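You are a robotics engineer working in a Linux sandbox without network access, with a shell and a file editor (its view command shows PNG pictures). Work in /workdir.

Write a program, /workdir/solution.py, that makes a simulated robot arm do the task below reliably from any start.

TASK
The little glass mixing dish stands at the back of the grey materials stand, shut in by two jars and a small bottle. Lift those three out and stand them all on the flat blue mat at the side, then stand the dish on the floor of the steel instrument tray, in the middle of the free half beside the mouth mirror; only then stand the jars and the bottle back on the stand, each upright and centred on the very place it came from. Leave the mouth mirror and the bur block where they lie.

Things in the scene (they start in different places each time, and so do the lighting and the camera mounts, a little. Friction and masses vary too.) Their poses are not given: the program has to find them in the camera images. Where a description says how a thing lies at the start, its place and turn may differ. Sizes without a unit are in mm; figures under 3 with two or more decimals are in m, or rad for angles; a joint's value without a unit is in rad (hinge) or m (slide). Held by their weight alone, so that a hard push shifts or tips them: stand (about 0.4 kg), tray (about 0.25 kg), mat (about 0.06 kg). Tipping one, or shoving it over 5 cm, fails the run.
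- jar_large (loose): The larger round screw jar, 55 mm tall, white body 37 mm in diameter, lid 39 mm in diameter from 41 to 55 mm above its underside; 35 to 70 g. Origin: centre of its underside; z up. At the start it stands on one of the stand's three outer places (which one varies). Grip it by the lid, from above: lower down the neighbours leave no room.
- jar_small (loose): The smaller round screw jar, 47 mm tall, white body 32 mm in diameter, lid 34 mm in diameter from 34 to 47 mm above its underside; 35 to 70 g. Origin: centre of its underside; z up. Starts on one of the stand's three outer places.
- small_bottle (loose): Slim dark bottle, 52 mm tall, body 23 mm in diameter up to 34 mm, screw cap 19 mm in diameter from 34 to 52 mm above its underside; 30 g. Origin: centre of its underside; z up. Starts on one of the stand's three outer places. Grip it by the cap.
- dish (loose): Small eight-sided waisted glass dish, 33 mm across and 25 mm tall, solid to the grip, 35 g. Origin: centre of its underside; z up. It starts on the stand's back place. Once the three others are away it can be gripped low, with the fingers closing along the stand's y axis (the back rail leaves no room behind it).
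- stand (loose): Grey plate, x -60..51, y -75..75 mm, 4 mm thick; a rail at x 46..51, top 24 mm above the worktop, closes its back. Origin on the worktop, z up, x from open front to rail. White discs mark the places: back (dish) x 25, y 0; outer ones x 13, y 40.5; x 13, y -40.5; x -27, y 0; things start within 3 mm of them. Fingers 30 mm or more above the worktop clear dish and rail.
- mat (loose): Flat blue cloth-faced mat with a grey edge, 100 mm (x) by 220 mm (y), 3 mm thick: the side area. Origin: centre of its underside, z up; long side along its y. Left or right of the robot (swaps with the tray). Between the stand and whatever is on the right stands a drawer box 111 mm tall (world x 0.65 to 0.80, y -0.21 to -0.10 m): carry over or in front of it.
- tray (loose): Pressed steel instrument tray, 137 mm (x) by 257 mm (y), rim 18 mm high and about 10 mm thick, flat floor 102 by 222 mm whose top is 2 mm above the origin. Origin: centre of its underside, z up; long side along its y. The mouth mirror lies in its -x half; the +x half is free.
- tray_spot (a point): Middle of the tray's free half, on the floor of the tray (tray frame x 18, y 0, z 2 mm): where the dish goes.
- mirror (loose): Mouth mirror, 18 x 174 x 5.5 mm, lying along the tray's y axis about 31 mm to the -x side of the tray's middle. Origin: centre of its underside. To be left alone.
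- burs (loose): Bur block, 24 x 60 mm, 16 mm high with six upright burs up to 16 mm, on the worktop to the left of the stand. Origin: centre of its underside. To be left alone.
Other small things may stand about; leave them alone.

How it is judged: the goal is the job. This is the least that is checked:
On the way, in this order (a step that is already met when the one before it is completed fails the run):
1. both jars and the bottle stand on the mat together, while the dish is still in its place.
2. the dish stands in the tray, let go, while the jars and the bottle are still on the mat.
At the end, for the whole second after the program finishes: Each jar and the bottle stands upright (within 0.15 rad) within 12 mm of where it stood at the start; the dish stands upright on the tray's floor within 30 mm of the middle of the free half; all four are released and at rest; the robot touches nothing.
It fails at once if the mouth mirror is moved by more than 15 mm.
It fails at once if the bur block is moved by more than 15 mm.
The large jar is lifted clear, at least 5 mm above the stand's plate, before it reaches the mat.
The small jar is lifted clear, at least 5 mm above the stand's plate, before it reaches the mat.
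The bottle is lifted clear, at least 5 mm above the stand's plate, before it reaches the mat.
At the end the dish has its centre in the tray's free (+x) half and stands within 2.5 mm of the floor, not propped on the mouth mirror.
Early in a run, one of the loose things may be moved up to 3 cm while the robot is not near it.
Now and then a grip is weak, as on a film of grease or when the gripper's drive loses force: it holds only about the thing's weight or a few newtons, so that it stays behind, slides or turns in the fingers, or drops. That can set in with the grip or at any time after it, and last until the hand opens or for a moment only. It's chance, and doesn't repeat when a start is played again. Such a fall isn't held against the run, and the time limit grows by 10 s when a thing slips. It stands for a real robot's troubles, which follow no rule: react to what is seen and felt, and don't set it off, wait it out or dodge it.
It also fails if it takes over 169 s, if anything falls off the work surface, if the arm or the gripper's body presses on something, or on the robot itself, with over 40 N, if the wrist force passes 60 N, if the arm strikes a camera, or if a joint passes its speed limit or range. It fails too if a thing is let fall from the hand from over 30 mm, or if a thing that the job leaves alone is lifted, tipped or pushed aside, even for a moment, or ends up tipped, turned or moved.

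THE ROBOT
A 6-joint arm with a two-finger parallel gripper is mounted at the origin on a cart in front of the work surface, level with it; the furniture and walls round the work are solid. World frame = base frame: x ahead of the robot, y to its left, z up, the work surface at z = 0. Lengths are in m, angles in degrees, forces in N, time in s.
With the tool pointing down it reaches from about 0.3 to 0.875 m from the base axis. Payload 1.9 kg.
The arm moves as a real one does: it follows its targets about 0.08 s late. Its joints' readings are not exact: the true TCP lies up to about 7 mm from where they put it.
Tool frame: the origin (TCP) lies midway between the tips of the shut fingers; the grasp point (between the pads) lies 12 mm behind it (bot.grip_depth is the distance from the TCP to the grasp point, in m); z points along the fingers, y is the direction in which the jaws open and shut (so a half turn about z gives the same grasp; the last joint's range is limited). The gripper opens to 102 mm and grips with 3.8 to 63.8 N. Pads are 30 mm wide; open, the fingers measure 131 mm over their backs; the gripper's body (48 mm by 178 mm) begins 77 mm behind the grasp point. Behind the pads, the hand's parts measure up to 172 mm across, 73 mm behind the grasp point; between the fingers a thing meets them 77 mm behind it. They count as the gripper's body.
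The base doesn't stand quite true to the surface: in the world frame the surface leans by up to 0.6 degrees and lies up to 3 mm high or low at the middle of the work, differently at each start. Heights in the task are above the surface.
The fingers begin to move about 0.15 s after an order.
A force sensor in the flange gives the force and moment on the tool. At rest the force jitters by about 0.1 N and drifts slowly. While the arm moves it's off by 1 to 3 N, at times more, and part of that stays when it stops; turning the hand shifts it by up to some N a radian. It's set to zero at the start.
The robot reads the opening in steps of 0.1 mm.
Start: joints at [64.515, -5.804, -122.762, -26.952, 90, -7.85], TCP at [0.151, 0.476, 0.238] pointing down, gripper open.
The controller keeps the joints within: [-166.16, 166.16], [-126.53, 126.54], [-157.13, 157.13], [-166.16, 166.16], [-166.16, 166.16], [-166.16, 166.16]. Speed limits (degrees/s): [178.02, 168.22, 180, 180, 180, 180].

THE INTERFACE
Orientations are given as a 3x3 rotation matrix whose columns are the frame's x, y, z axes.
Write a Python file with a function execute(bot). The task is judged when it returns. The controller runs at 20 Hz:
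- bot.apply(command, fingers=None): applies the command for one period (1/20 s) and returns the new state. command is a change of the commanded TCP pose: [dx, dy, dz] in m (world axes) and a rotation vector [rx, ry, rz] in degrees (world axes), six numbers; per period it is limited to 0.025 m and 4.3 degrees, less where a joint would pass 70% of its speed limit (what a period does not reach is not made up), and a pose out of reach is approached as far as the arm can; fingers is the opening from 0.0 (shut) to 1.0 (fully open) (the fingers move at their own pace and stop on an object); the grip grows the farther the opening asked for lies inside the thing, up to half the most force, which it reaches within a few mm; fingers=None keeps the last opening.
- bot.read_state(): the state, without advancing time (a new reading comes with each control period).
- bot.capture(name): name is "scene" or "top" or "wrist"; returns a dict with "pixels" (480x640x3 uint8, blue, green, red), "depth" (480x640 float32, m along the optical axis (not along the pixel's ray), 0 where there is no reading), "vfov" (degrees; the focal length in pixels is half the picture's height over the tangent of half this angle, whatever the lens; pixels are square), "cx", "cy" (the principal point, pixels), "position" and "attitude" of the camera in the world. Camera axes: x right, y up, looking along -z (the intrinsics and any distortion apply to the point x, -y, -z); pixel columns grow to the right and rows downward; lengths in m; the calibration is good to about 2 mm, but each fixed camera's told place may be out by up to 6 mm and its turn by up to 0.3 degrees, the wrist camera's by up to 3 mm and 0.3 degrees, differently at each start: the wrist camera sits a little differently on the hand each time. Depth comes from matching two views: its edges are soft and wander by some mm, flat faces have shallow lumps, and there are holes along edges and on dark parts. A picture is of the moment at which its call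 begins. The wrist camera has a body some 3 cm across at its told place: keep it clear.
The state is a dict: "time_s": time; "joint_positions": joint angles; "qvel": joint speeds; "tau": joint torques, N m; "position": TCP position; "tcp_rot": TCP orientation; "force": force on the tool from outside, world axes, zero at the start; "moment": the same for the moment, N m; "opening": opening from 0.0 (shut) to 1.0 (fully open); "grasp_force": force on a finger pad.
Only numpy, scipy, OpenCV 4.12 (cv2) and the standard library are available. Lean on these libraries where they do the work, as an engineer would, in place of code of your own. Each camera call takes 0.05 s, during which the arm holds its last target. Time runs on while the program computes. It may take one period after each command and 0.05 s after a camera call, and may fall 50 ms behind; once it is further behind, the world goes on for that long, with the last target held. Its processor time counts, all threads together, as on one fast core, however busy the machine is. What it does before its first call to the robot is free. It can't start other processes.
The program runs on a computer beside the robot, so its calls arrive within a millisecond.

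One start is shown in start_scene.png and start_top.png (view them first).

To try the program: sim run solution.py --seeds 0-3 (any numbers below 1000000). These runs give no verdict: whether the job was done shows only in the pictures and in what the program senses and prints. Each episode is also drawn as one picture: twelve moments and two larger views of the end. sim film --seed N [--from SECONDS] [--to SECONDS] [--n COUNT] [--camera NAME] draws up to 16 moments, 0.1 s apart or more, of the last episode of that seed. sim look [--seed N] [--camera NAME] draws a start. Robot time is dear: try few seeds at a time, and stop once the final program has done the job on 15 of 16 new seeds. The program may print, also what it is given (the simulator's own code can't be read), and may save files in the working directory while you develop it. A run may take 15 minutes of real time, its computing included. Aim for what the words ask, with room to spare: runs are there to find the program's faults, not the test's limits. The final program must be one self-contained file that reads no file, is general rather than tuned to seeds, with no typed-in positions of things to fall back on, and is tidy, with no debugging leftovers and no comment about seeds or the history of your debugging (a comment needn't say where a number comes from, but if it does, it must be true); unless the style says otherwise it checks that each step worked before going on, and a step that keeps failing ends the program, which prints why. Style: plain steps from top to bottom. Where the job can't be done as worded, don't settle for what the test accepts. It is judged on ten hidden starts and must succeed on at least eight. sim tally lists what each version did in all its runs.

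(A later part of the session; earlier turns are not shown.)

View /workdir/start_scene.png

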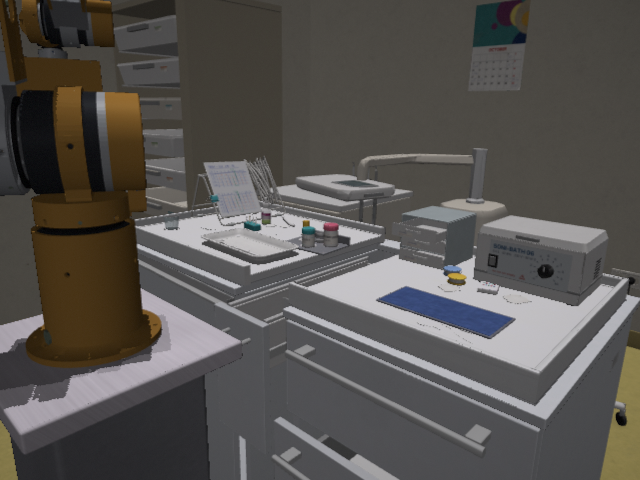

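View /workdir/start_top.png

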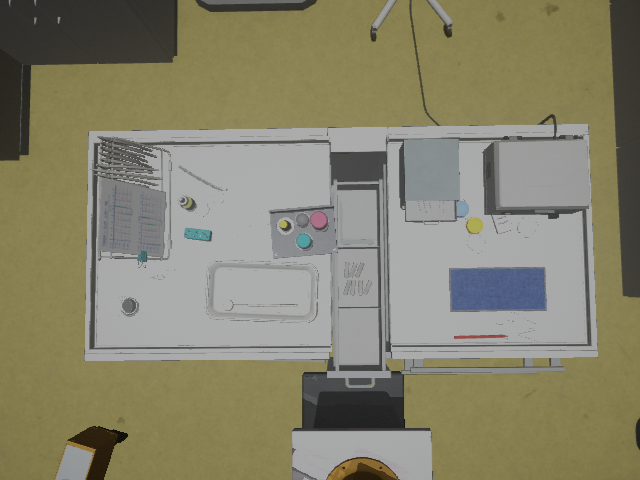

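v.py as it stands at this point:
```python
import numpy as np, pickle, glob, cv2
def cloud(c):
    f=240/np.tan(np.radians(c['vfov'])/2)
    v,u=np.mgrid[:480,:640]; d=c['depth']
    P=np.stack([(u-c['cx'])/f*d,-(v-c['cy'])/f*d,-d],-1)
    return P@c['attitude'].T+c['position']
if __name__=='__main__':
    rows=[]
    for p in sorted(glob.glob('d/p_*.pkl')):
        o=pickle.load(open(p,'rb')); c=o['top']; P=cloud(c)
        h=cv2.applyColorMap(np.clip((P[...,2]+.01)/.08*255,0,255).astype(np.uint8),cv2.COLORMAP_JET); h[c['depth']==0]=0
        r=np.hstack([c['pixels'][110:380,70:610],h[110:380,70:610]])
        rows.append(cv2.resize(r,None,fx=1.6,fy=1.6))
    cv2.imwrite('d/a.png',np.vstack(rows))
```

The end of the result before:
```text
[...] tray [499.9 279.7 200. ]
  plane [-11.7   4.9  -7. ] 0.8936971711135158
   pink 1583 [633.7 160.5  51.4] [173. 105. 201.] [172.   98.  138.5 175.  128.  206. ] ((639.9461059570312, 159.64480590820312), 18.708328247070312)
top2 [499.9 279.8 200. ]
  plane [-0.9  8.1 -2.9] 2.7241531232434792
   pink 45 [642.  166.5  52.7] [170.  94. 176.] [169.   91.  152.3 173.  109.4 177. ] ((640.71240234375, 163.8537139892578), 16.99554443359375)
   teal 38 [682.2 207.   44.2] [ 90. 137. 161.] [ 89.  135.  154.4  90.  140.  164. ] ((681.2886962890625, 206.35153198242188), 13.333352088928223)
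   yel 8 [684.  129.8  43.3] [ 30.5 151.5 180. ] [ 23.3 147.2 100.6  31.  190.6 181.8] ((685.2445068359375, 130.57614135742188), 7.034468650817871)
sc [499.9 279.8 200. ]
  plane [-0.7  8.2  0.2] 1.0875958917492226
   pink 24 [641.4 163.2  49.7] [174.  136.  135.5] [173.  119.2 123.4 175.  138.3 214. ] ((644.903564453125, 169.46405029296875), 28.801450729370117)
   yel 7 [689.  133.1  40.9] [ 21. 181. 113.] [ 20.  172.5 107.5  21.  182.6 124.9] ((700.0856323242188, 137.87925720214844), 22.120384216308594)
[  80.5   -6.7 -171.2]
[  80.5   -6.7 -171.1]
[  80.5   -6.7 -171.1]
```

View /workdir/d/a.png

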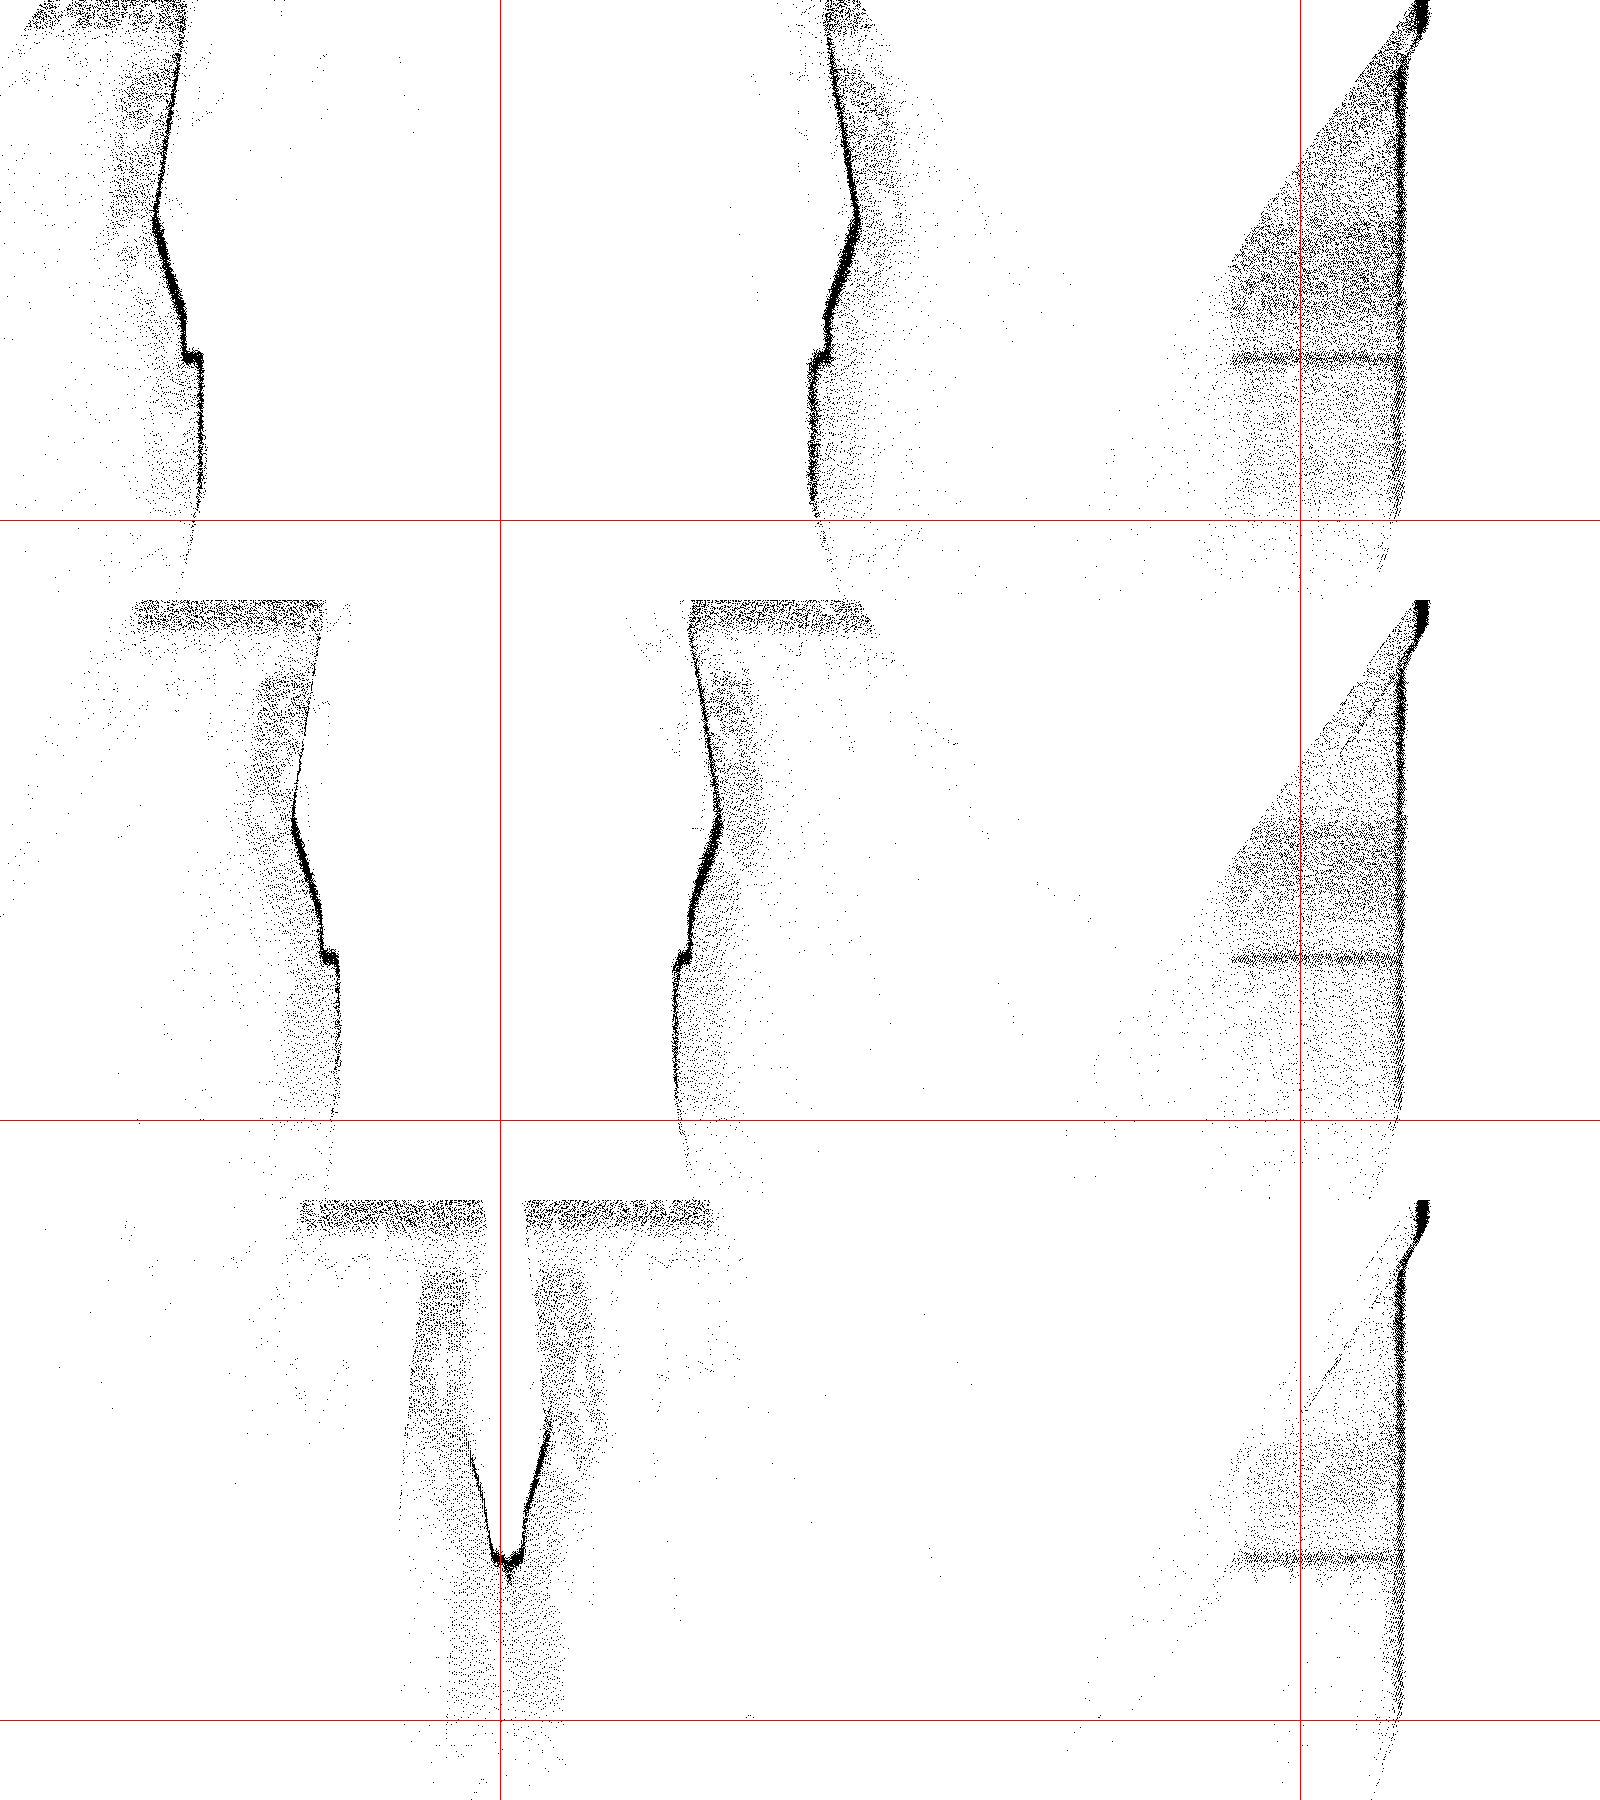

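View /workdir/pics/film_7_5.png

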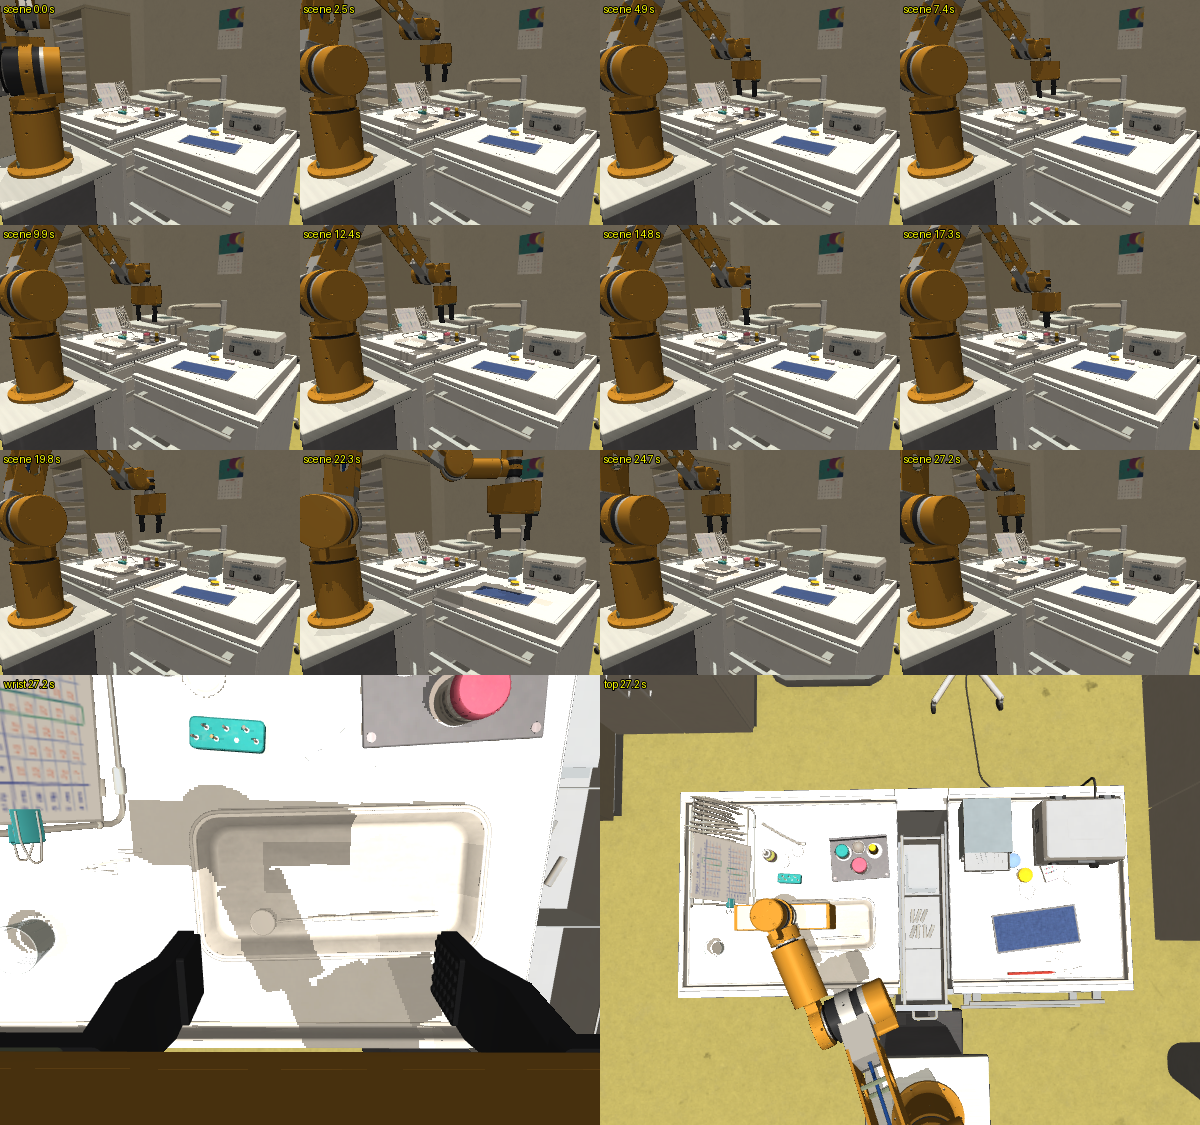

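```bash
cd /workdir; cat > v4.py <<'E'
from v import *
np.set_printoptions(precision=2,suppress=True,linewidth=150)
o=pickle.load(open(glob.glob('d/w_*')[0],'rb'))
L=[(c,c['s']) for c in o if c['tag'] in('st200','st120','mat')]
for p in sorted(glob.glob('d/p_*')):
    q=pickle.load(open(p,'rb')); L.append((q['wrist'],q['s']))
for c,s in L:
    P=((cloud(c)-s['position'])@s['tcp_rot'])[c['depth']>0]*1e3
    x,y,z=P.T
    pad=(z>-20)&(z<-6)&(abs(x)<8)&(abs(abs(y)-51)<6)
    l,r=np.median(y[pad&(y<0)]),np.median(y[pad&(y>0)]); mid=(l+r)/2
    a=abs(y-mid)
    fr=(z>-60)&(z<-15)&(x>8)&(x<22)&(a>58)&(a<66)
    led=(z>-33)&(z<-18)&(abs(x)<8)&(a>(r-l)/2+.8)&(a<(r-l)/2+2)
    back=(z>-29)&(z<-22)&(a>51)&(a<53.5)
    print(l,r,'mid',mid,'front',np.median(x[fr]),fr.sum(),'ledge',np.median(z[led]),led.sum(),np.percentile(x[back],[1,99]), 'body',np.median(x[(z<-95)&(z>-110)&(abs(y)<30)]))
c=[c for c in o if c['tag']=='st120'][0]; P=cloud(c)[c['depth']>0]*1e3; P[:,2]+=6.3
m=(np.linalg.norm(P[:,:2]-[694,167],axis=1)<17)&(P[:,2]>26); ce=P[m].mean(0);print(ce)
r=np.linalg.norm(P[:,:2]-ce[:2],axis=1)
for k in range(0,22,2): print(k,np.percentile(P[(r>=k)&(r<k+2),2],[10,50,90]))
c=[c for c in o if c['tag']=='tray'][0]; P=cloud(c)[c['depth']>0]*1e3; P[:,2]+=5
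for k in range(420,600,3):
    m=(abs(P[:,1]-250)<5)&(abs(P[:,0]-k)<1.5)
    if m.any(): print(k,np.median(P[m,2]).round(1),end='; ')
c=o[0];P=cloud(c);
H=np.zeros((120,280));m=(c['depth']>0)
i=((.9-P[m][:,0])/.005).astype(int);j=((.7-P[m][:,1])/.005).astype(int);k=(i>=0)&(i<120)&(j>=0)&(j<280)
H[:]=-.3;np.maximum.at(H,(i[k],j[k]),P[m][k,2])
np.set_printoptions(linewidth=300,precision=0)
print();print('y',(700-np.arange(0,280,6)*5))
for a in range(0,120,4): print(900-a*5,' '.join('%4d'%(H[a:a+4,b:b+6].max()*1e3) for b in range(0,276,6)))
E
python3 v4.py
```

```text
-49.79795043950847 52.14209882697082 mid 1.1720741937311772 front 16.580739760710685 2283 ledge -27.036011049691208 330 [-11.92  16.42] body 25.394118106921844
-49.98176267808468 52.05780719104613 mid 1.0380222564807262 front 16.56659445880429 2260 ledge -26.955227885377965 288 [-11.38  16.43] body 25.427860878146202
-49.754063950128014 52.10802838691831 mid 1.1769822183951497 front 16.6534363802668 2330 ledge -26.986560282952887 322 [-11.6  16.3] body 25.46462708411767
-50.23950932607204 51.45808665034387 mid 0.609288662135917 front 15.183788130241634 1920 ledge -30.47681841591038 316 [-13.94  15.24] body 23.929276381021424
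-52.40419380940682 49.58118695612649 mid -1.4115034266401665 front 13.591787508093017 2236 ledge -29.072626066865606 327 [-15.    13.43] body 22.318878705684515
-49.67399414378521 52.25371389222727 mid 1.2898598742210297 front 13.211637862209965 2301 ledge -29.456957984223145 326 [-15.59  12.92] body 21.94414362497679
-50.14603556925316 51.84603466611577 mid 0.8499995484313061 front 12.414551052804594 2376 ledge -27.875814747591427 390 [-15.89  11.95] body 21.136706212825125
[694.22 165.36  27.43]
0 [19.66 20.1  20.84]
2 [19.58 20.28 21.42]
4 [19.74 20.89 21.83]
6 [20.61 21.7  22.67]
8 [21.26 22.58 23.98]
10 [22.38 24.57 26.82]
12 [24.52 26.93 28.32]
14 [ 5.44 23.97 28.05]
16 [ 3.14  4.86 20.17]
18 [2.83 4.01 8.54]
20 [2.94 3.99 6.94]
420 15.7; 423 19.1; 426 18.9; 429 15.0; 432 9.6; 435 5.0; 438 3.1; 441 2.4; 444 2.2; 447 2.0; 450 2.4; 453 5.1; 456 6.1; 459 1.9; 462 2.0; 465 2.1; 468 1.9; 471 1.7; 474 1.5; 477 1.6; 480 1.5; 483 2.0; 486 1.5; 489 1.8; 492 1.7; 495 1.9; 498 1.2; 501 1.5; 504 1.3; 507 1.1; 510 1.6; 513 1.4; 516 1.4; 519 1.3; 522 1.7; 525 311.3; 528 1.4; 531 1.3; 534 1.2; 537 1.4; 540 2.2; 543 5.2; 546 10.0; 549 14.1; 552 17.6; 555 17.3; 558 -0.2; 561 -0.9; 564 -0.8; 567 -1.2; 570 -1.2; 573 -1.4; 576 -1.3; 579 -1.4; 582 -1.0; 585 -1.2; 588 -1.3; 591 -1.3; 594 -1.4; 597 -1.6; 
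y [ 700  670  640  610  580  550  520  490  460  430  400  370  340  310  280  250  220  190  160  130  100   70   40   10  -20  -50  -80 -110 -140 -170 -200 -230 -260 -290 -320 -350 -380 -410 -440 -470 -500 -530 -560 -590 -620 -650 -680]
900 -300 -300 -300 -148 -142 -110 -300 -300 -300 -300 -300 -127 -103 -300 -300 -300 -300 -300 -300 -300 -300 -300 -300 -195 -300 -300 -300 -122 -300 -300 -300 -300 -300 -181 -189 -300 -300 -300 -300 -300 -300 -300 -300 -192 -300 -300
880 -300  -37  -30  -25  -38  -49  -59  -45  -42  -46  -46  -51  -48  -37  -38  -41  -44 -300  -59  -74  -50  -48  -55  -51 -300  -55  -56  -60  -52 -300 -300  -48  -55  -81 -300 -300 -300 -300  -55 -300 -300  -67 -300 -142 -300 -300
860 -300  -25    7    2    6   -7  -10   -9  -12   -9  -12  -11   -9   -8   -9   -4   -5   -9  -10  -15  -15  -17  -14  -19  -20  -20  -18  -15  -15  -17  -20  -17  -15  -21  -22  -20  -25  -18   -6  -17  -27  -28  -67 -144 -300 -300
840 -300  -18   22   40 -300   23   28   23   20   19   21   25   24   21   21   19   23   24   23   17   19   17  -17  -17  -17    9   16   23   21   18   22   19   13   15   29   19   16   13   16   20   11   -3 -300 -300 -300 -300
820 -300  -13   26   43  116  148  114   57   17   18   23   24   21   19   19   10   18   21   22   19   15    9  -20  -18  -18    9   61   78   72   74   72   36   18   83   87   66   23   42   77   71   38  -18 -300 -300 -300 -298
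800 -300 -300   29   72  138  161  155   60   14    5    5    3    4    4    2    5    5    4   -1    2    2  -11 -300 -300 -300    1  110  110  108  107  105   35   -2  112  111  108  106  111  111   97 -300  -47 -300 -300 -242 -285
780 -300 -300   41   65  130  162  154   56   17    4    4    3    2    3    4    4    3    2    0    1    0  -16 -214 -279 -300    0  110  111  110  109  107   37   25  117  118  117  119  117  116  113   68   -8 -100 -174 -198 -300
760 -300 -300   35   57  128  164  148  120   17    9    8    3    4    2    7    5    4    4    2    1    2  -13 -186 -300 -300   -2  113  111  109  110  110   15   54  118  120  121  120  117  119  114   65  -45  -68 -127 -245 -300
740 -300  -28   25   62  144  157  151  122   71    5    5    5    4    1    4   16   15   13   16   16   10  -54  -75  -79  -68   -1  110  111  111  110  111   17   10  117  123  123  121  121  118  114   58   -4 -101 -127 -196 -300
720 -300  -62   23   68  140  169  156   93   24    7    6    4    6    7    4   22   24   22   18   25    2  -36 -124 -124 -123    2  114  113  113  110  109   28   71  119  121  122  119  119  115  116   59 -300  -70 -152 -300 -300
700 -300  -36   22   63  141  172  154  107   53   60   65    4    5    5    4   45   53   24   49   53    4   -7 -118 -117 -116    3  110  112  109  113  108   18   98  119  120  121  119  117  116  116   67  -10 -300 -300 -300 -300
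680 -300  -34   24   53  138  172  155  100   52   65   72    5    3    4    5   32   50   24   37   30    6   -3 -119 -119 -119    0  109  111  108  109  106   24   95  117  120  119  119  115  116  115 -300 -300 -300 -300 -300 -300
660 -300  -14   25   71  133  175  163   98   55   15    6    5    7    3    7    9   18   60   59    8    6   -5 -118 -118 -118   -1   79   99   93   78   74   15   91  118  119  118  119  117  117  114   34    0  -66 -300 -300 -300
640 -300  -13   22   46 -300  173  152  102   50    5   11   16   18    3    6    2   13   60   63    8    2  -37 -116 -115 -114    0   72   71   76   76   73   11   13  111  110  106  110  105   98   82   18   -2  -67 -300 -300 -300
620 -300  -37   23   20 -300  174  154   98   49    3   13   21   22    6    5    3    4    6    4    8    8  -57 -113 -114 -111    2    4   69   77   72   -1   12   12    5    9    2    2   -1   -1   -4   16   -8  -65 -300 -224 -300
600 -300  -10   25   46 -300  177  164   97   56    6    5    4    3    5    4    1    1    1    3    2    4  -55 -117 -113 -113    4    7    3    2    4    0    0    5    0    4    1    2    1   -1   -4   16   -3  -68 -148 -201 -300
580 -300   -4   26   58  145  178  156  103   58    9    3    4   12   15    8   13   12   11    3    4    3  -25 -103 -107 -100    0    4    2    3    1    2    3    0    0    0   -1    1    1   -1   -1   14   -4 -300 -153 -300 -300
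560 -300  -10   23   74  107  145  150   99   53    5   19   20   21   16   19   20   19   18   19    7    3  -38 -135 -134 -117   -6    0    4    2    1    4    0    2    1    1    2    4    0   -4   -3   12   -4 -300 -300 -300 -300
540 -300   -8   24    7   10   11   35   48    6    4   20    8    8    5    7    6    8    7   16    6    4  -68 -127 -128  -99   -3    2    2    0    4    2    3    5    2    1    1    5    0   -2   -2   14   -2  -81 -300 -203 -300
520 -300   -9   22    7   12    7   10    4    5    4   17    9    7    9    4    7    6    3   18   14    3  -66 -126 -128 -101   -1    2    4   -1    1    1    2    0    1    0    2    3    0   -1   -4   13  -11  -78 -300 -209 -300
500  -80  -10   22    6    7    8    8    7    5    7   18    9    8    8    8    5    5    4   16   17    2  -63 -127 -129 -110    5    3    1    0    1    0    4    0    3    3    0    2   -1    0   -2   16   -7  -86 -300 -212 -300
480 -300   -9   27    8    6    8    9    8    7    6   20    8    9    5    8    9    6    7   18   21    4  -55 -124 -127 -117    0    2    6    3    3    3    3    3    5    5    3    1   -2   -1    0   15   -4 -300 -300 -300 -300
460 -300  -14   26    9    8   13    7    9    4    7   18   10   15    6    7    7    8    9   18   17    3  -19 -130 -130  -93    1    3    5    5    3    3    0    3    5    3    0    0   -1    3   -2   14   -1  -66 -160 -204 -300
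440 -300 -300   27    6    9   19    9    8    8    4   19   21   20   17   19   20   18   17   20   17    1  -15 -112 -109 -102    2    1    3    2    2    1    0    3    1   -1   -4   -3    2    1   -5   13   -2 -300 -300 -300 -300
420 -300  -11   24    6   11   13    9    8    8    7    4    7    9    5    7   10    8    5    7    3    1  -18 -117 -122 -129   -1   -2    0    0    0    4    2    3    1    0   -1    0    3    3   -1   15  -15 -300 -300 -300 -300
400  -79  -13   26    4    5    9    9    5    6    7    4    7    8    6    6    1   -1    3    3    4    1  -39 -132 -133 -107   -5    0    1    1    1    3    1    0   -2   -1   -2   -3   -2    0    0    8   -2 -300 -300 -300 -300
380 -300  -24   28    8    4   11    8    6    8    7    3    4    5    6    5    4    5    1    6    7    3  -71 -132 -133 -114   -1    1    0    3    3    6    2    1    1    1   -3    1    0   -2    0   12    1  -66 -300 -300 -300
360  -90  -15   25   22   21   18    9   22   14   10   11   22   10   15   19   10   15   11    5   12   15  -60 -129 -133 -121   12   14   15   13   15    7   10    8    7    3    3    2    4    2    7   12   -2  -74 -300 -300 -300
340  -78  -24   24   25   21   26   26   25   22   21   20   22   19   20   22   23   23   20   20   22   23  -56 -134 -132 -132   21   17   18   22   18   14   15   17   18   18   18   17   18   16   18   16   -2  -78 -130 -239 -265
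320 -100  -27  -20  -19  -13  -11  -14  -17  -19  -21  -19  -14  -16  -14  -20  -17  -16  -16  -12  -20  -16  -58 -134 -134  -73  -46  -22  -25  -22  -17  -24  -21  -24  -23  -19  -17  -12  -16  -19  -17  -14  -16  -64 -300 -300 -300
```

```bash
cd /workdir; cat > solution.py <<'E'
"""Clear the materials stand, move the glass dish to the tray, and put the rest back.

Lengths are in metres and angles in degrees.
"""
from dataclasses import dataclass

import cv2
import numpy as np
from scipy.optimize import linear_sum_assignment
from scipy.spatial.transform import Rotation

MM = 0.001
RATE = 20
STROKE = 102 * MM
FINGER_THICKNESS = 14.5 * MM
PAD_HALF_WIDTH = 15 * MM
FINGER_FRONT = 14 * MM        # tool x of the finger face that the wrist camera sees
PAD_LEDGE = -28.8 * MM        # tool z of the step at the upper end of a pad
JAW_GAP = 8 * MM              # room on each side of a thing while the jaws are open
SQUEEZE = 8 * MM              # how far inside a thing the jaws are asked to go
LOOK_HEIGHT = 110 * MM
TRIES = 5

OUTER_PLACES = np.array([[13, 40.5], [13, -40.5], [-27, 0]]) * MM
DISH_PLACE = np.array([25, 0]) * MM
MAT_SPOTS = np.array([[0, 65], [0, -65], [0, 0]]) * MM
TRAY_SPOT = np.array([18, 0]) * MM


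class Failure(Exception):
    """The job cannot go on."""


class Retry(Exception):
    """This attempt at a step went wrong."""


@dataclass(eq=False)
class Thing:
    name: str
    height: float
    width: float              # across the part that is gripped
    tip_height: float         # of the fingertips above the underside, when gripped
    hue: tuple = None         # of the lid
    base: np.ndarray = None   # centre of the underside, as last seen


def turn(yaw):
    c, s = np.cos(np.radians(yaw)), np.sin(np.radians(yaw))
    return np.array([[c, -s], [s, c]])


def distance(a, b):
    return np.linalg.norm(a[..., :2] - b[..., :2], axis=-1)


def box_distance(xy, half_x, half_y):
    """Signed distance to a rectangle centred on the origin."""
    dx, dy = abs(xy[..., 0]) - half_x, abs(xy[..., 1]) - half_y
    return np.hypot(np.maximum(dx, 0), np.maximum(dy, 0)) + np.minimum(np.maximum(dx, dy), 0)


# ---------------------------------------------------------------- seeing

def point_cloud(shot):
    depth = shot["depth"]
    focal = depth.shape[0] / 2 / np.tan(np.radians(shot["vfov"]) / 2)
    row, col = np.indices(depth.shape, dtype=np.float32)
    local = np.dstack([(col - shot["cx"]) / focal * depth, (shot["cy"] - row) / focal * depth, -depth])
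    return cv2.transform(local.astype(np.float32), np.c_[shot["attitude"], shot["position"]])


class View:
    """One picture as world points, each with its colour and its height above the worktop."""

    def __init__(self, shot, cell, shift=(0, 0, 0), nearest=0.0):
        depth = shot["depth"]
        filled = cv2.medianBlur(depth, 3)
        step = cv2.morphologyEx(filled, cv2.MORPH_GRADIENT, np.ones((3, 3), np.uint8))
        points = point_cloud({**shot, "position": shot["position"] + shift})
        keep = np.flatnonzero((depth > nearest) & (points[..., 2] > -0.03))
        self.cell = cell
        self.points = points.reshape(-1, 3).take(keep, axis=0)
        self.hsv = cv2.cvtColor(shot["pixels"], cv2.COLOR_BGR2HSV).reshape(-1, 3).take(keep, axis=0)
        self.solid = step.take(keep) < 5 * cell       # not on a soft depth edge
        self.plane = self.fit_worktop()
        self.height = self.points[:, 2] - self.worktop(self.points)

    def fit_worktop(self):
        """The lowest large plane near z = 0."""
        low = self.points[::41].astype(float)
        low = low[abs(low[:, 2]) < 20 * MM]
        if len(low) < 100:
            raise Failure("the worktop is not in view")
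        terms, weight = np.c_[low[:, :2], np.ones(len(low))], np.ones(len(low))
        for _ in range(15):
            plane = np.linalg.lstsq(terms * weight[:, None], low[:, 2] * weight, rcond=None)[0]
            above = low[:, 2] - terms @ plane
            weight = np.sqrt(np.where(above > 0, 0.3, 0.7) / (abs(above) + 0.3 * MM))
        return plane

    def worktop(self, xy):
        a, b, c = self.plane.tolist()
        return a * xy[..., 0] + b * xy[..., 1] + c

    def coloured(self, hue):
        offset = (self.hsv[:, 0].astype(np.int16) + (180 - hue[0])) % 180
        return (offset <= hue[1] - hue[0]) & (self.hsv[:, 1] > 65) & (self.hsv[:, 2] > 35)

    def between(self, low, high):
        return (self.height > low) & (self.height < high)

    def near(self, xy, radius):
        return (self.points[:, 0] - float(xy[0])) ** 2 + (self.points[:, 1] - float(xy[1])) ** 2 < radius ** 2

    def match(self, marked, outline, size, guess, reach, yaws=(0,)):
        """Best place and yaw of a shape among the marked points, and the share of it found.

        outline(xy) is the signed distance to the shape, and size its greatest reach from its origin.
        """
        cell = self.cell
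        half, slack = int(size / cell) + 5, int(reach / cell)
        side = 2 * (half + slack) + 1
        i, j = (np.rint((self.points[:, k] - float(guess[k])) / cell).astype(np.int32) + half + slack for k in (0, 1))
        inside = (i >= 0) & (i < side) & (j >= 0) & (j < side)
        evidence = np.zeros((side, side), np.float32)
        for chosen, value in ((inside & self.solid & (self.height < 70 * MM), -1), (inside & marked, 1)):
            evidence[i[chosen], j[chosen]] = value
        gap = outline(np.moveaxis(np.mgrid[-half:half + 1, -half:half + 1], 0, -1) * cell)
        shape = ((gap <= 0) * 1.0 - ((gap > cell) & (gap < 5 * cell))).astype(np.float32)
        fits = []
        for yaw in yaws:
            turned = cv2.warpAffine(shape, cv2.getRotationMatrix2D((half, half), float(yaw), 1), shape.shape)
            _, score, _, (col, row) = cv2.minMaxLoc(cv2.matchTemplate(evidence, turned, cv2.TM_CCORR))
            fits.append((score, yaw, row, col))
        score, yaw, row, col = max(fits)
        return guess[:2] + (np.array([row, col]) - slack) * cell, yaw, score / abs(shape).sum()

    def disc(self, marked, width, guess, reach):
        xy, _, share = self.match(marked, lambda p: np.hypot(p[..., 0], p[..., 1]) - width / 2, width / 2, guess, reach)
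        return xy, share


class Site:
    """The stand, mat or tray: a frame on the worktop that is found by its outline."""

    def __init__(self, name, level, size, marks, outline, enough):
        self.name, self.level, self.size = name, level, size
        self.marks, self.outline, self.enough = marks, outline, enough
        self.origin, self.yaw = None, 0.0

    def find(self, view, guess, reach, yaws):
        origin, yaw, share = view.match(self.marks(view), self.outline, self.size, guess, reach, yaws)
        DEBUG(self.name, origin * 1e3, yaw, round(share, 2))
        if share > self.enough:
            self.origin, self.yaw = origin, yaw
        return share > self.enough

    def update(self, view):
        return self.find(view, self.origin, 40 * MM, self.yaw + np.arange(-8, 9))

    def to_world(self, xy):
        return self.origin + turn(self.yaw) @ xy

    def to_local(self, point):
        return turn(-self.yaw) @ (point[:2] - self.origin)


def make_sites():
    stand = Site("stand", 4 * MM, 95 * MM, lambda view: view.between(18 * MM, 27 * MM),
                 lambda p: box_distance(p - [48.5 * MM, 0], 2.5 * MM, 75 * MM), 0.55)
    mat = Site("mat", 3 * MM, 120 * MM, lambda view: view.coloured((100, 125)) & view.between(-10 * MM, 12 * MM),
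               lambda p: box_distance(p, 47 * MM, 107 * MM), 0.3)
    tray = Site("tray", 2 * MM, 145 * MM, lambda view: view.between(10 * MM, 24 * MM),
                lambda p: abs(box_distance(p, 43 * MM, 103 * MM) - 20 * MM) - 5.5 * MM, 0.25)
    return stand, mat, tray


def find_standing(view, thing, guess, reach):
    """Centre of the underside of a thing that stands upright near guess, or None."""
    if thing.hue:
        marked = view.coloured(thing.hue) & view.between(thing.height - 4 * MM, thing.height + 9 * MM)
    else:
        marked = view.between(12 * MM, thing.height + 8 * MM)
    xy, share = view.disc(marked, thing.width, guess, reach)
    DEBUG(thing.name, xy * 1e3, round(share, 2))
    if share < 0.5:
        return None
    top = view.points[marked & view.near(xy, thing.width / 2 + 1.5 * MM)]
    z = np.median(top[:, 2]) if thing.hue else np.percentile(top[:, 2], 95)
    return np.r_[xy, z - thing.height]


def find_held(view, thing, tcp):
    """Offset from the TCP to the underside of the thing in the hand."""
    rise = view.points[:, 2] - tcp[2]
    marked = view.near(tcp, thing.width / 2 + 10 * MM) & (rise > -5 * MM) & (rise < 32 * MM)
    marked &= view.coloured(thing.hue) if thing.hue else view.hsv[:, 2] > 60
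    top = view.points[marked & view.solid]
    if len(top) < 200:
        raise Retry("it is not seen in the hand")
    z = np.median(top[:, 2]) if thing.hue else np.percentile(top[:, 2], 95)
    xy, share = view.disc(marked & (view.points[:, 2] > z - (2 if thing.hue else 12) * MM), thing.width, tcp, 10 * MM)
    DEBUG("held", (np.r_[xy, z - thing.height] - tcp) * 1e3, round(share, 2))
    return np.r_[xy, z - thing.height] - tcp


# ---------------------------------------------------------------- moving

def attitude(yaw, pitch=0.0):
    """Tool pointing down with its x axis at yaw, then leant by pitch about the jaws' axis."""
    return Rotation.from_euler("ZYX", [yaw, pitch, 180], degrees=True)


class Arm:
    def __init__(self, bot):
        self.bot = bot
        self.state = bot.read_state()
        self.position = self.state["position"].copy()
        self.rotation = Rotation.from_matrix(self.state["tcp_rot"])
        self.yaw, self.pitch = self.rotation.as_euler("ZYX", degrees=True)[0], 0.0
        self.held_width = None
        self.camera_error = self.measure_camera_error()

    def measure_camera_error(self):
        """How far the wrist camera misplaces the open fingers, in the tool frame."""
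        shot = self.bot.capture("wrist")
        points = point_cloud(shot)[(shot["depth"] > 0) & (shot["depth"] < 0.25)]
        x, y, z = ((points - self.state["position"]) @ self.state["tcp_rot"]).T / MM
        pads = (z > -20) & (z < -6) & (abs(x) < 8) & (abs(abs(y) - 51) < 6)
        left, right = np.median(y[pads & (y < 0)]), np.median(y[pads & (y > 0)])
        behind_pad = abs(y - (left + right) / 2) - (right - left) / 2
        front = (z > -60) & (z < -15) & (x > 8) & (x < 22) & (behind_pad > 7) & (behind_pad < 15)
        ledge = (z > -35) & (z < -20) & (abs(x) < 8) & (behind_pad > 0.8) & (behind_pad < 2)
        seen = np.array([np.median(x[front]), (left + right) / 2, np.median(z[ledge])]) * MM
        error = seen - [FINGER_FRONT, 0, PAD_LEDGE]
        DEBUG("camera", error * 1e3)
        if not np.all(abs(error) < 6 * MM):
            raise Failure("the wrist camera does not see the fingers where they should be")
        return error

    def look(self):
        self.state = self.bot.read_state()
        return View(self.bot.capture("wrist"), MM, -self.state["tcp_rot"] @ self.camera_error, nearest=0.13)

    def step(self, position, rotation, fingers=None):
        change = np.r_[position - self.position, (rotation * self.rotation.inv()).as_rotvec(degrees=True)]
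        self.state = self.bot.apply(change, fingers)
        self.position, self.rotation = position, rotation
        if np.linalg.norm(self.state["position"] - position) > 70 * MM:
            raise Failure("the arm does not follow its commands")

    def wait(self, seconds):
        for _ in range(round(seconds * RATE)):
            self.step(self.position, self.rotation)

    def dropped(self):
        return self.held_width is not None and self.state["opening"] * STROKE < self.held_width - 5 * MM

    def move(self, position, yaw=None, pitch=0.0, speed=0.35, force_limit=None):
        """Minimum-jerk straight line. Returns False if the upward force passed force_limit."""
        start = np.r_[self.position, self.yaw, self.pitch]
        change = np.r_[position, self.yaw if yaw is None else yaw, pitch] - start
        length, angle = np.linalg.norm(change[:3]), np.linalg.norm(change[3:])
        seconds = max(1.875 * length / speed, np.sqrt(5.8 * length / 0.8), 1.875 * angle / 80, np.sqrt(5.8 * angle / 400), 0.2)
        rest_force = self.state["force"][2]
        for t in np.linspace(0, 1, int(seconds * RATE) + 2)[1:]:
            pose = start + change * t ** 3 * (10 - 15 * t + 6 * t * t)
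            self.yaw, self.pitch = pose[3:]
            self.step(pose[:3], attitude(self.yaw, self.pitch))
            if force_limit and self.state["force"][2] - rest_force > force_limit:
                return False
        if self.dropped():
            raise Retry("it slipped out of the fingers")
        return True

    def move_to_height(self, z, **options):
        return self.move(np.r_[self.position[:2], z], pitch=self.pitch, **options)

    def touch_down(self, lowest):
        """Creep down until the load is felt to land."""
        rest_force = self.state["force"][2]
        while self.position[2] > lowest:
            self.step(self.position - [0, 0, 0.4 * MM], self.rotation)
            if self.state["force"][2] - rest_force > 2.0:
                self.step(self.position + [0, 0, 0.6 * MM], self.rotation)
                return True
        return False

    def open(self, width):
        self.held_width = None
        self.step(self.position, self.rotation, min(width / STROKE, 1.0))

    def grip(self, width):
        self.step(self.position, self.rotation, (width - SQUEEZE) / STROKE)
        self.wait(0.5)
        opening = self.state["opening"] * STROKE
        DEBUG("grip", opening * 1e3, self.state["grasp_force"])
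        if abs(opening - width) > 4.5 * MM:
            raise Retry(f"the jaws stopped at {opening / MM:.0f} mm")
        self.held_width = opening


# ---------------------------------------------------------------- the job

class Job:
    def __init__(self, bot):
        self.arm = Arm(bot)
        self.overview = View(bot.capture("top"), 3 * MM)
        self.stand, self.mat, self.tray = make_sites()
        self.containers = [Thing("large jar", 55 * MM, 39 * MM, 32 * MM, (162, 183)),
                           Thing("small jar", 47 * MM, 34 * MM, 31 * MM, (80, 98)),
                           Thing("bottle", 52 * MM, 19 * MM, 36.5 * MM, (14, 33))]
        self.dish = Thing("dish", 25 * MM, 32 * MM, 4 * MM)
        self.homes = {}
        tall = self.overview.solid & self.overview.between(12 * MM, 0.2) & (self.overview.points[:, 0] > 0.33)
        self.furniture = self.overview.points[tall]

    def survey(self):
        """Find everything, and note where on the stand each container belongs."""
        middle, yaws = np.array([0.55, 0.0]), np.arange(-30, 31, 3)
        for site in (self.mat, self.tray):
            if not site.find(self.overview, middle, 0.45, yaws):
                raise Failure(f"the {site.name} is not in the top picture")
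        jar = self.containers[0]
        lid = self.overview.coloured(jar.hue) & self.overview.between(35 * MM, 75 * MM)
        xy, share = self.overview.disc(lid, jar.width, middle, 0.45)
        DEBUG("lid", xy, share)
        if share < 0.3:
            raise Failure("the large jar is not in the top picture")
        self.arm.move(np.r_[xy - [20 * MM, 0], 0.14], yaw=0)
        self.arm.wait(0.2)
        view = self.arm.look()
        for thing in self.containers:
            thing.base = find_standing(view, thing, xy, 0.12)
            if thing.base is None:
                raise Failure(f"the {thing.name} is not on the stand")
        centre = np.mean([thing.base for thing in self.containers], axis=0)
        if not (self.stand.find(view, centre, 25 * MM, np.arange(-45, 46, 2)) and self.stand.update(view)):
            raise Failure("the stand's rail is not seen")
        self.dish.base = np.r_[self.stand.to_world(DISH_PLACE), 0]
        spots = np.array([self.stand.to_local(thing.base) for thing in self.containers])
        gaps = distance(spots[:, None], OUTER_PLACES[None])
        places = linear_sum_assignment(gaps ** 2)[1]
        for k in np.argsort(places):
            pushed_off = gaps[k, places[k]] > 7 * MM
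            self.homes[self.containers[k]] = OUTER_PLACES[places[k]] if pushed_off else spots[k]
        DEBUG("homes", [(t.name, h * 1e3) for t, h in self.homes.items()])

    def safe_height(self, xy, load=None):
        """TCP height at which the hand, and what it carries, clears the straight way to xy."""
        start = self.arm.position[:2]
        way = xy - start
        tops = [thing.base + [0, 0, thing.height] for thing in (*self.containers, self.dish) if thing is not load]
        points = np.vstack([self.furniture, *tops])
        along = np.clip((points[:, :2] - start) @ way / max(way @ way, 1e-9), 0, 1)
        aside = distance(points, start + along[:, None] * way)
        hang = load.tip_height if load else 0
        under_fingers = points[aside < 55 * MM, 2].max(initial=25 * MM) + hang
        under_body = points[aside < 105 * MM, 2].max(initial=0) - 80 * MM
        return max(under_fingers, under_body) + 15 * MM

    def travel(self, xy, yaw, load=None, lowest=0.0):
        """Rise as far as needed and cross to xy."""
        height = self.safe_height(xy, load)
        if self.arm.position[2] < height - 2 * MM:
            self.arm.move_to_height(height)
        self.arm.move(np.r_[xy, max(height, lowest)], yaw)
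        self.arm.wait(0.15)

    def look_for(self, thing, site):
        """Look down on a thing, and bring its place and the site's up to date."""
        view_point = thing.base[:2] - turn(self.arm.yaw) @ [15 * MM, 0]
        if distance(view_point, self.arm.position) > 30 * MM or self.arm.position[2] < LOOK_HEIGHT - MM:
            self.travel(thing.base[:2] - [15 * MM, 0], 0, lowest=LOOK_HEIGHT)
        view = self.arm.look()
        base = find_standing(view, thing, thing.base, 45 * MM)
        if base is None:
            raise Failure(f"the {thing.name} is lost")
        thing.base = base
        for each in (self.stand, site):
            if distance(each.origin, base) < each.size:
                each.update(view)
        return view

    def jaw_yaw(self, thing, xy, view):
        """The yaw that leaves the open fingers most room round a thing at xy."""
        if thing is self.dish:
            for site in (self.stand, self.tray):
                if distance(site.origin, xy) < 60 * MM:
                    return site.yaw
        rim = np.array([turn(a)[0] for a in range(0, 360, 15)])
        blocking = [other.base[:2] + rim * max(other.width, 23 * MM) / 2 for other in self.containers if other is not thing]
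        points = np.vstack(blocking) - xy
        yaws = np.arange(-90, 91, 5)
        half_span = thing.width / 2 + JAW_GAP + FINGER_THICKNESS
        room = np.array([box_distance(points @ turn(yaw), PAD_HALF_WIDTH, half_span).min() for yaw in yaws])
        best = np.argmax(np.minimum(room, 14 * MM) - abs(yaws) * 0.05 * MM)
        DEBUG("yaw", yaws[best], room[best] * 1e3)
        return yaws[best]

    def pick(self, thing, view):
        arm = self.arm
        xy = thing.base[:2].copy()
        yaw = self.jaw_yaw(thing, xy, view)
        if thing is self.dish and distance(xy, self.stand.origin) < 60 * MM:
            xy -= turn(yaw) @ [max(self.stand.to_local(xy)[0] - 25 * MM, 0), 0]
        arm.open(thing.width + 2 * JAW_GAP)
        arm.move(np.r_[xy, thing.base[2] + 70 * MM], yaw)
        if not arm.move_to_height(thing.base[2] + thing.tip_height, speed=0.12, force_limit=8):
            raise Retry("the fingers met something on the way down")
        arm.grip(thing.width)

    def place(self, thing, site, spot):
        arm = self.arm
        xy = site.to_world(spot)
        yaw = self.jaw_yaw(thing, xy, None)
        self.travel(xy - turn(yaw) @ [30 * MM, 0], yaw, thing, lowest=90 * MM)
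        view = arm.look()
        offset = find_held(view, thing, arm.state["position"])
        if site is not self.stand:
            site.update(view)
        xy = site.to_world(spot)
        target = np.r_[xy, view.worktop(xy) + site.level] - offset
        arm.move(np.r_[target[:2], arm.position[2]])
        arm.move_to_height(target[2] + 2.5 * MM, speed=0.15, force_limit=8)
        arm.wait(0.15)
        felt = arm.touch_down(target[2] - 3 * MM)
        DEBUG("touch", felt, (arm.position[2] - target[2]) * 1e3)
        thing.base = arm.position + offset
        self.let_go(thing)

    def let_go(self, thing):
        self.arm.open(thing.width + 2 * JAW_GAP)
        self.arm.wait(0.4)
        self.arm.move_to_height(max(LOOK_HEIGHT, self.arm.position[2]))
        self.arm.open(STROKE)
        self.arm.wait(0.3)

    def transfer(self, thing, site, spot, tolerance):
        """Stand a thing on a spot of a site, and see that it is there."""
        for _ in range(TRIES):
            view = self.look_for(thing, site)
            miss = distance(thing.base, site.to_world(spot))
            if miss < tolerance:
                print(f"{self.arm.state['time_s']:5.1f} s: the {thing.name} stands on the {site.name}, {miss / MM:.1f} mm from its spot")
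                return
            try:
                self.pick(thing, view)
                self.place(thing, site, spot)
            except Retry as trouble:
                print(f"{self.arm.state['time_s']:5.1f} s: {thing.name}: {trouble}")
                self.let_go(thing)
        raise Failure(f"the {thing.name} could not be stood on the {site.name}")


def execute(bot):
    try:
        job = Job(bot)
        job.survey()
        for thing, spot in zip(job.homes, MAT_SPOTS):
            job.transfer(thing, job.mat, spot, 15 * MM)
        job.transfer(job.dish, job.tray, TRAY_SPOT, 8 * MM)
        for thing, home in reversed(job.homes.items()):
            job.transfer(thing, job.stand, home, 4 * MM)
        print("Done.")
    except Failure as reason:
        print(f"Stopped: {reason}.")
E
cat > hooks.py <<'E'

import pickle as _pk, traceback as _tb
np.set_printoptions(precision=1, suppress=True, linewidth=200)
_LOG={'s':[],'c':[],'d':[]}
def DEBUG(*a):
    _LOG['d'].append('%6.2f '%(_LOG['s'][-1]['time_s'] if _LOG['s'] else 0)+' '.join(('%.2f'%x if isinstance(x,float) else str(x)) for x in a))
_print=print
def print(*a):
    _print(*a); DEBUG('##',*a)
class _Proxy:
    def __init__(s,b): s.b=b; s.grip_depth=b.grip_depth; s.f=1.
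    def apply(s,c,fingers=None):
        if fingers is not None: s.f=fingers
        r=s.b.apply(c,fingers); _LOG['s'].append({**r,'f':s.f}); return r
    def read_state(s): return s.b.read_state()
    def capture(s,n):
        st=s.b.read_state(); c=s.b.capture(n); _LOG['c'].append({**c,'tag':n,'s':st}); return c
_exec=execute
def execute(bot):
    try: _exec(_Proxy(bot))
    except Exception: _print(_tb.format_exc())
    finally:
        t=[c for c in _LOG['c'] if c['tag']=='top'][0]
        k='d/r_%d'%(int(t['position'][0]*1e6)%10000); _print('log',k)
        open(k+'.txt','w').write('\n'.join(_LOG['d'])+'\n'); _pk.dump(_LOG,open(k+'.pkl','wb'))
E
cat > off.py <<'E'
import pickle,glob,time,numpy as np
exec(open('solution.py').read()); DEBUG=print
np.set_printoptions(precision=1, suppress=True)
for p in sorted(glob.glob('d/p_*')):
    o=pickle.load(open(p,'rb')); t=time.process_time(); v=View(o['top'],3*MM); st,mat,tray=make_sites()
    for s in (mat,tray): s.find(v,np.array([.55,0]),.45,np.arange(-30,31,3))
    print(v.disc(v.coloured((162,183))&v.between(.035,.075),.039,np.array([.55,0]),.45),time.process_time()-t)
o=pickle.load(open(glob.glob('d/w_*')[0],'rb'))
T=[Thing("large jar", 55 * MM, 39 * MM, 32 * MM, (162, 183)),Thing("small jar", 47 * MM, 34 * MM, 31 * MM, (80, 98)),Thing("bottle", 52 * MM, 19 * MM, 36.5 * MM, (14, 33)),Thing("dish", 25 * MM, 32 * MM, 4 * MM)]
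for c in o[1:-2]:
    t=time.process_time();v=View(c,MM,nearest=.13);print(c['tag'],time.process_time()-t,v.plane*1e3)
    if c['tag']=='mat': mat.find(v,np.array([.5,-.3]),.04,np.arange(-8,9))
    elif c['tag']=='tray': tray.find(v,np.array([.5,.28]),.04,np.arange(-8,9))
    else:
        st.find(v,np.array([.67,.16]),.04,np.arange(-8,9))
        for th in T: print(find_standing(v,th,np.array([.68,.16]),.045)*1e3)
    print(time.process_time()-t)
E
python3 off.py
```

```text
mat [421. 273.] 0 0.96
tray [ 490. -225.] -6 0.76
(array([0.6, 0.2]), np.float32(0.81889766)) 0.06338389300000002
mat [424. 318.] 0 0.95
tray [ 460. -309.] 0 0.77
(array([0.6, 0.2]), np.float32(0.85301834)) 0.05396445899999991
mat [445. 285.] -9 0.96
tray [ 487. -333.] 3 0.76
(array([0.7, 0.2]), np.float32(0.8346457)) 0.05413726999999979
mat [484. 288.] -6 0.93
tray [ 484. -297.] -9 0.78
(array([0.6, 0.2]), np.float32(0.8215222)) 0.05306363000000003
st200 0.020127491999999858 [-12.8   9.5   0. ]
stand [669. 160.] 3 0.81
large jar [641. 161.] 0.77
[641.  161.   -2.9]
small jar [679. 205.] 0.77
[679.  205.   -2.7]
bottle [685. 128.] 0.61
[685.  128.   -3.8]
dish [692. 165.] 0.81
[692.  165.   -3.7]
0.06196245599999983
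st120 0.011222666000000103 [-12.9   7.9   0.8]
stand [669. 164.] 3 0.88
large jar [641. 160.] 0.81
[641.  160.   -2.6]
small jar [679. 205.] 0.8
[679.  205.   -2.6]
bottle [685. 127.] 0.68
[685.  127.   -3.6]
dish [692. 165.] 0.84
[692.  165.   -3.1]
0.05287396000000011
st120y90 0.009780597000000002 [-15.5   9.2   2.5]
stand [668. 167.] 3 0.5
large jar [640. 164.] 0.82
[640.  164.   -2.6]
small jar [679. 205.] 0.67
[679.  205.   -2.6]
bottle [685. 130.] 0.67
[685.  130.   -3.8]
dish [693. 167.] 0.68
[693.  167.   -3.1]
0.052126869999999936
st120y-90 0.006965968000000045 [-12.4   9.7   0.2]
stand [666. 164.] 3 0.51
large jar [638. 160.] 0.82
[638.  160.   -2.6]
small jar [676. 204.] 0.77
[676.  204.   -2.8]
bottle [682. 125.] 0.67
[682.  125.   -3.5]
dish [691. 165.] 0.74
[691.  165.   -3.2]
0.04865450199999999
st85 0.00982945699999993 [-12.4   7.1   0.7]
stand [669. 170.] 3 0.89
large jar [641. 161.] 0.82
[641.  161.   -2.5]
small jar [680. 205.] 0.81
[680.  205.   -2.5]
bottle [685. 127.] 0.72
[685.  127.   -3.4]
dish [692. 165.] 0.85
[692.  165.   -2.9]
0.051042810999999855
shut 0.008227876999999939 [-12.2   7.3   0.5]
stand [669. 165.] 3 0.9
large jar [642. 161.] 0.48
Traceback (most recent call last):
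  File "/workdir/off.py", line 16, in <module>
    for th in T: print(find_standing(v,th,np.array([.68,.16]),.045)*1e3)
                       ~~~~~~~~~~~~~~~~~~~~~~~~~~~~~~~~~~~~~~~~~~~~^~~~
TypeError: unsupported operand type(s) for *: 'NoneType' and 'float'
```

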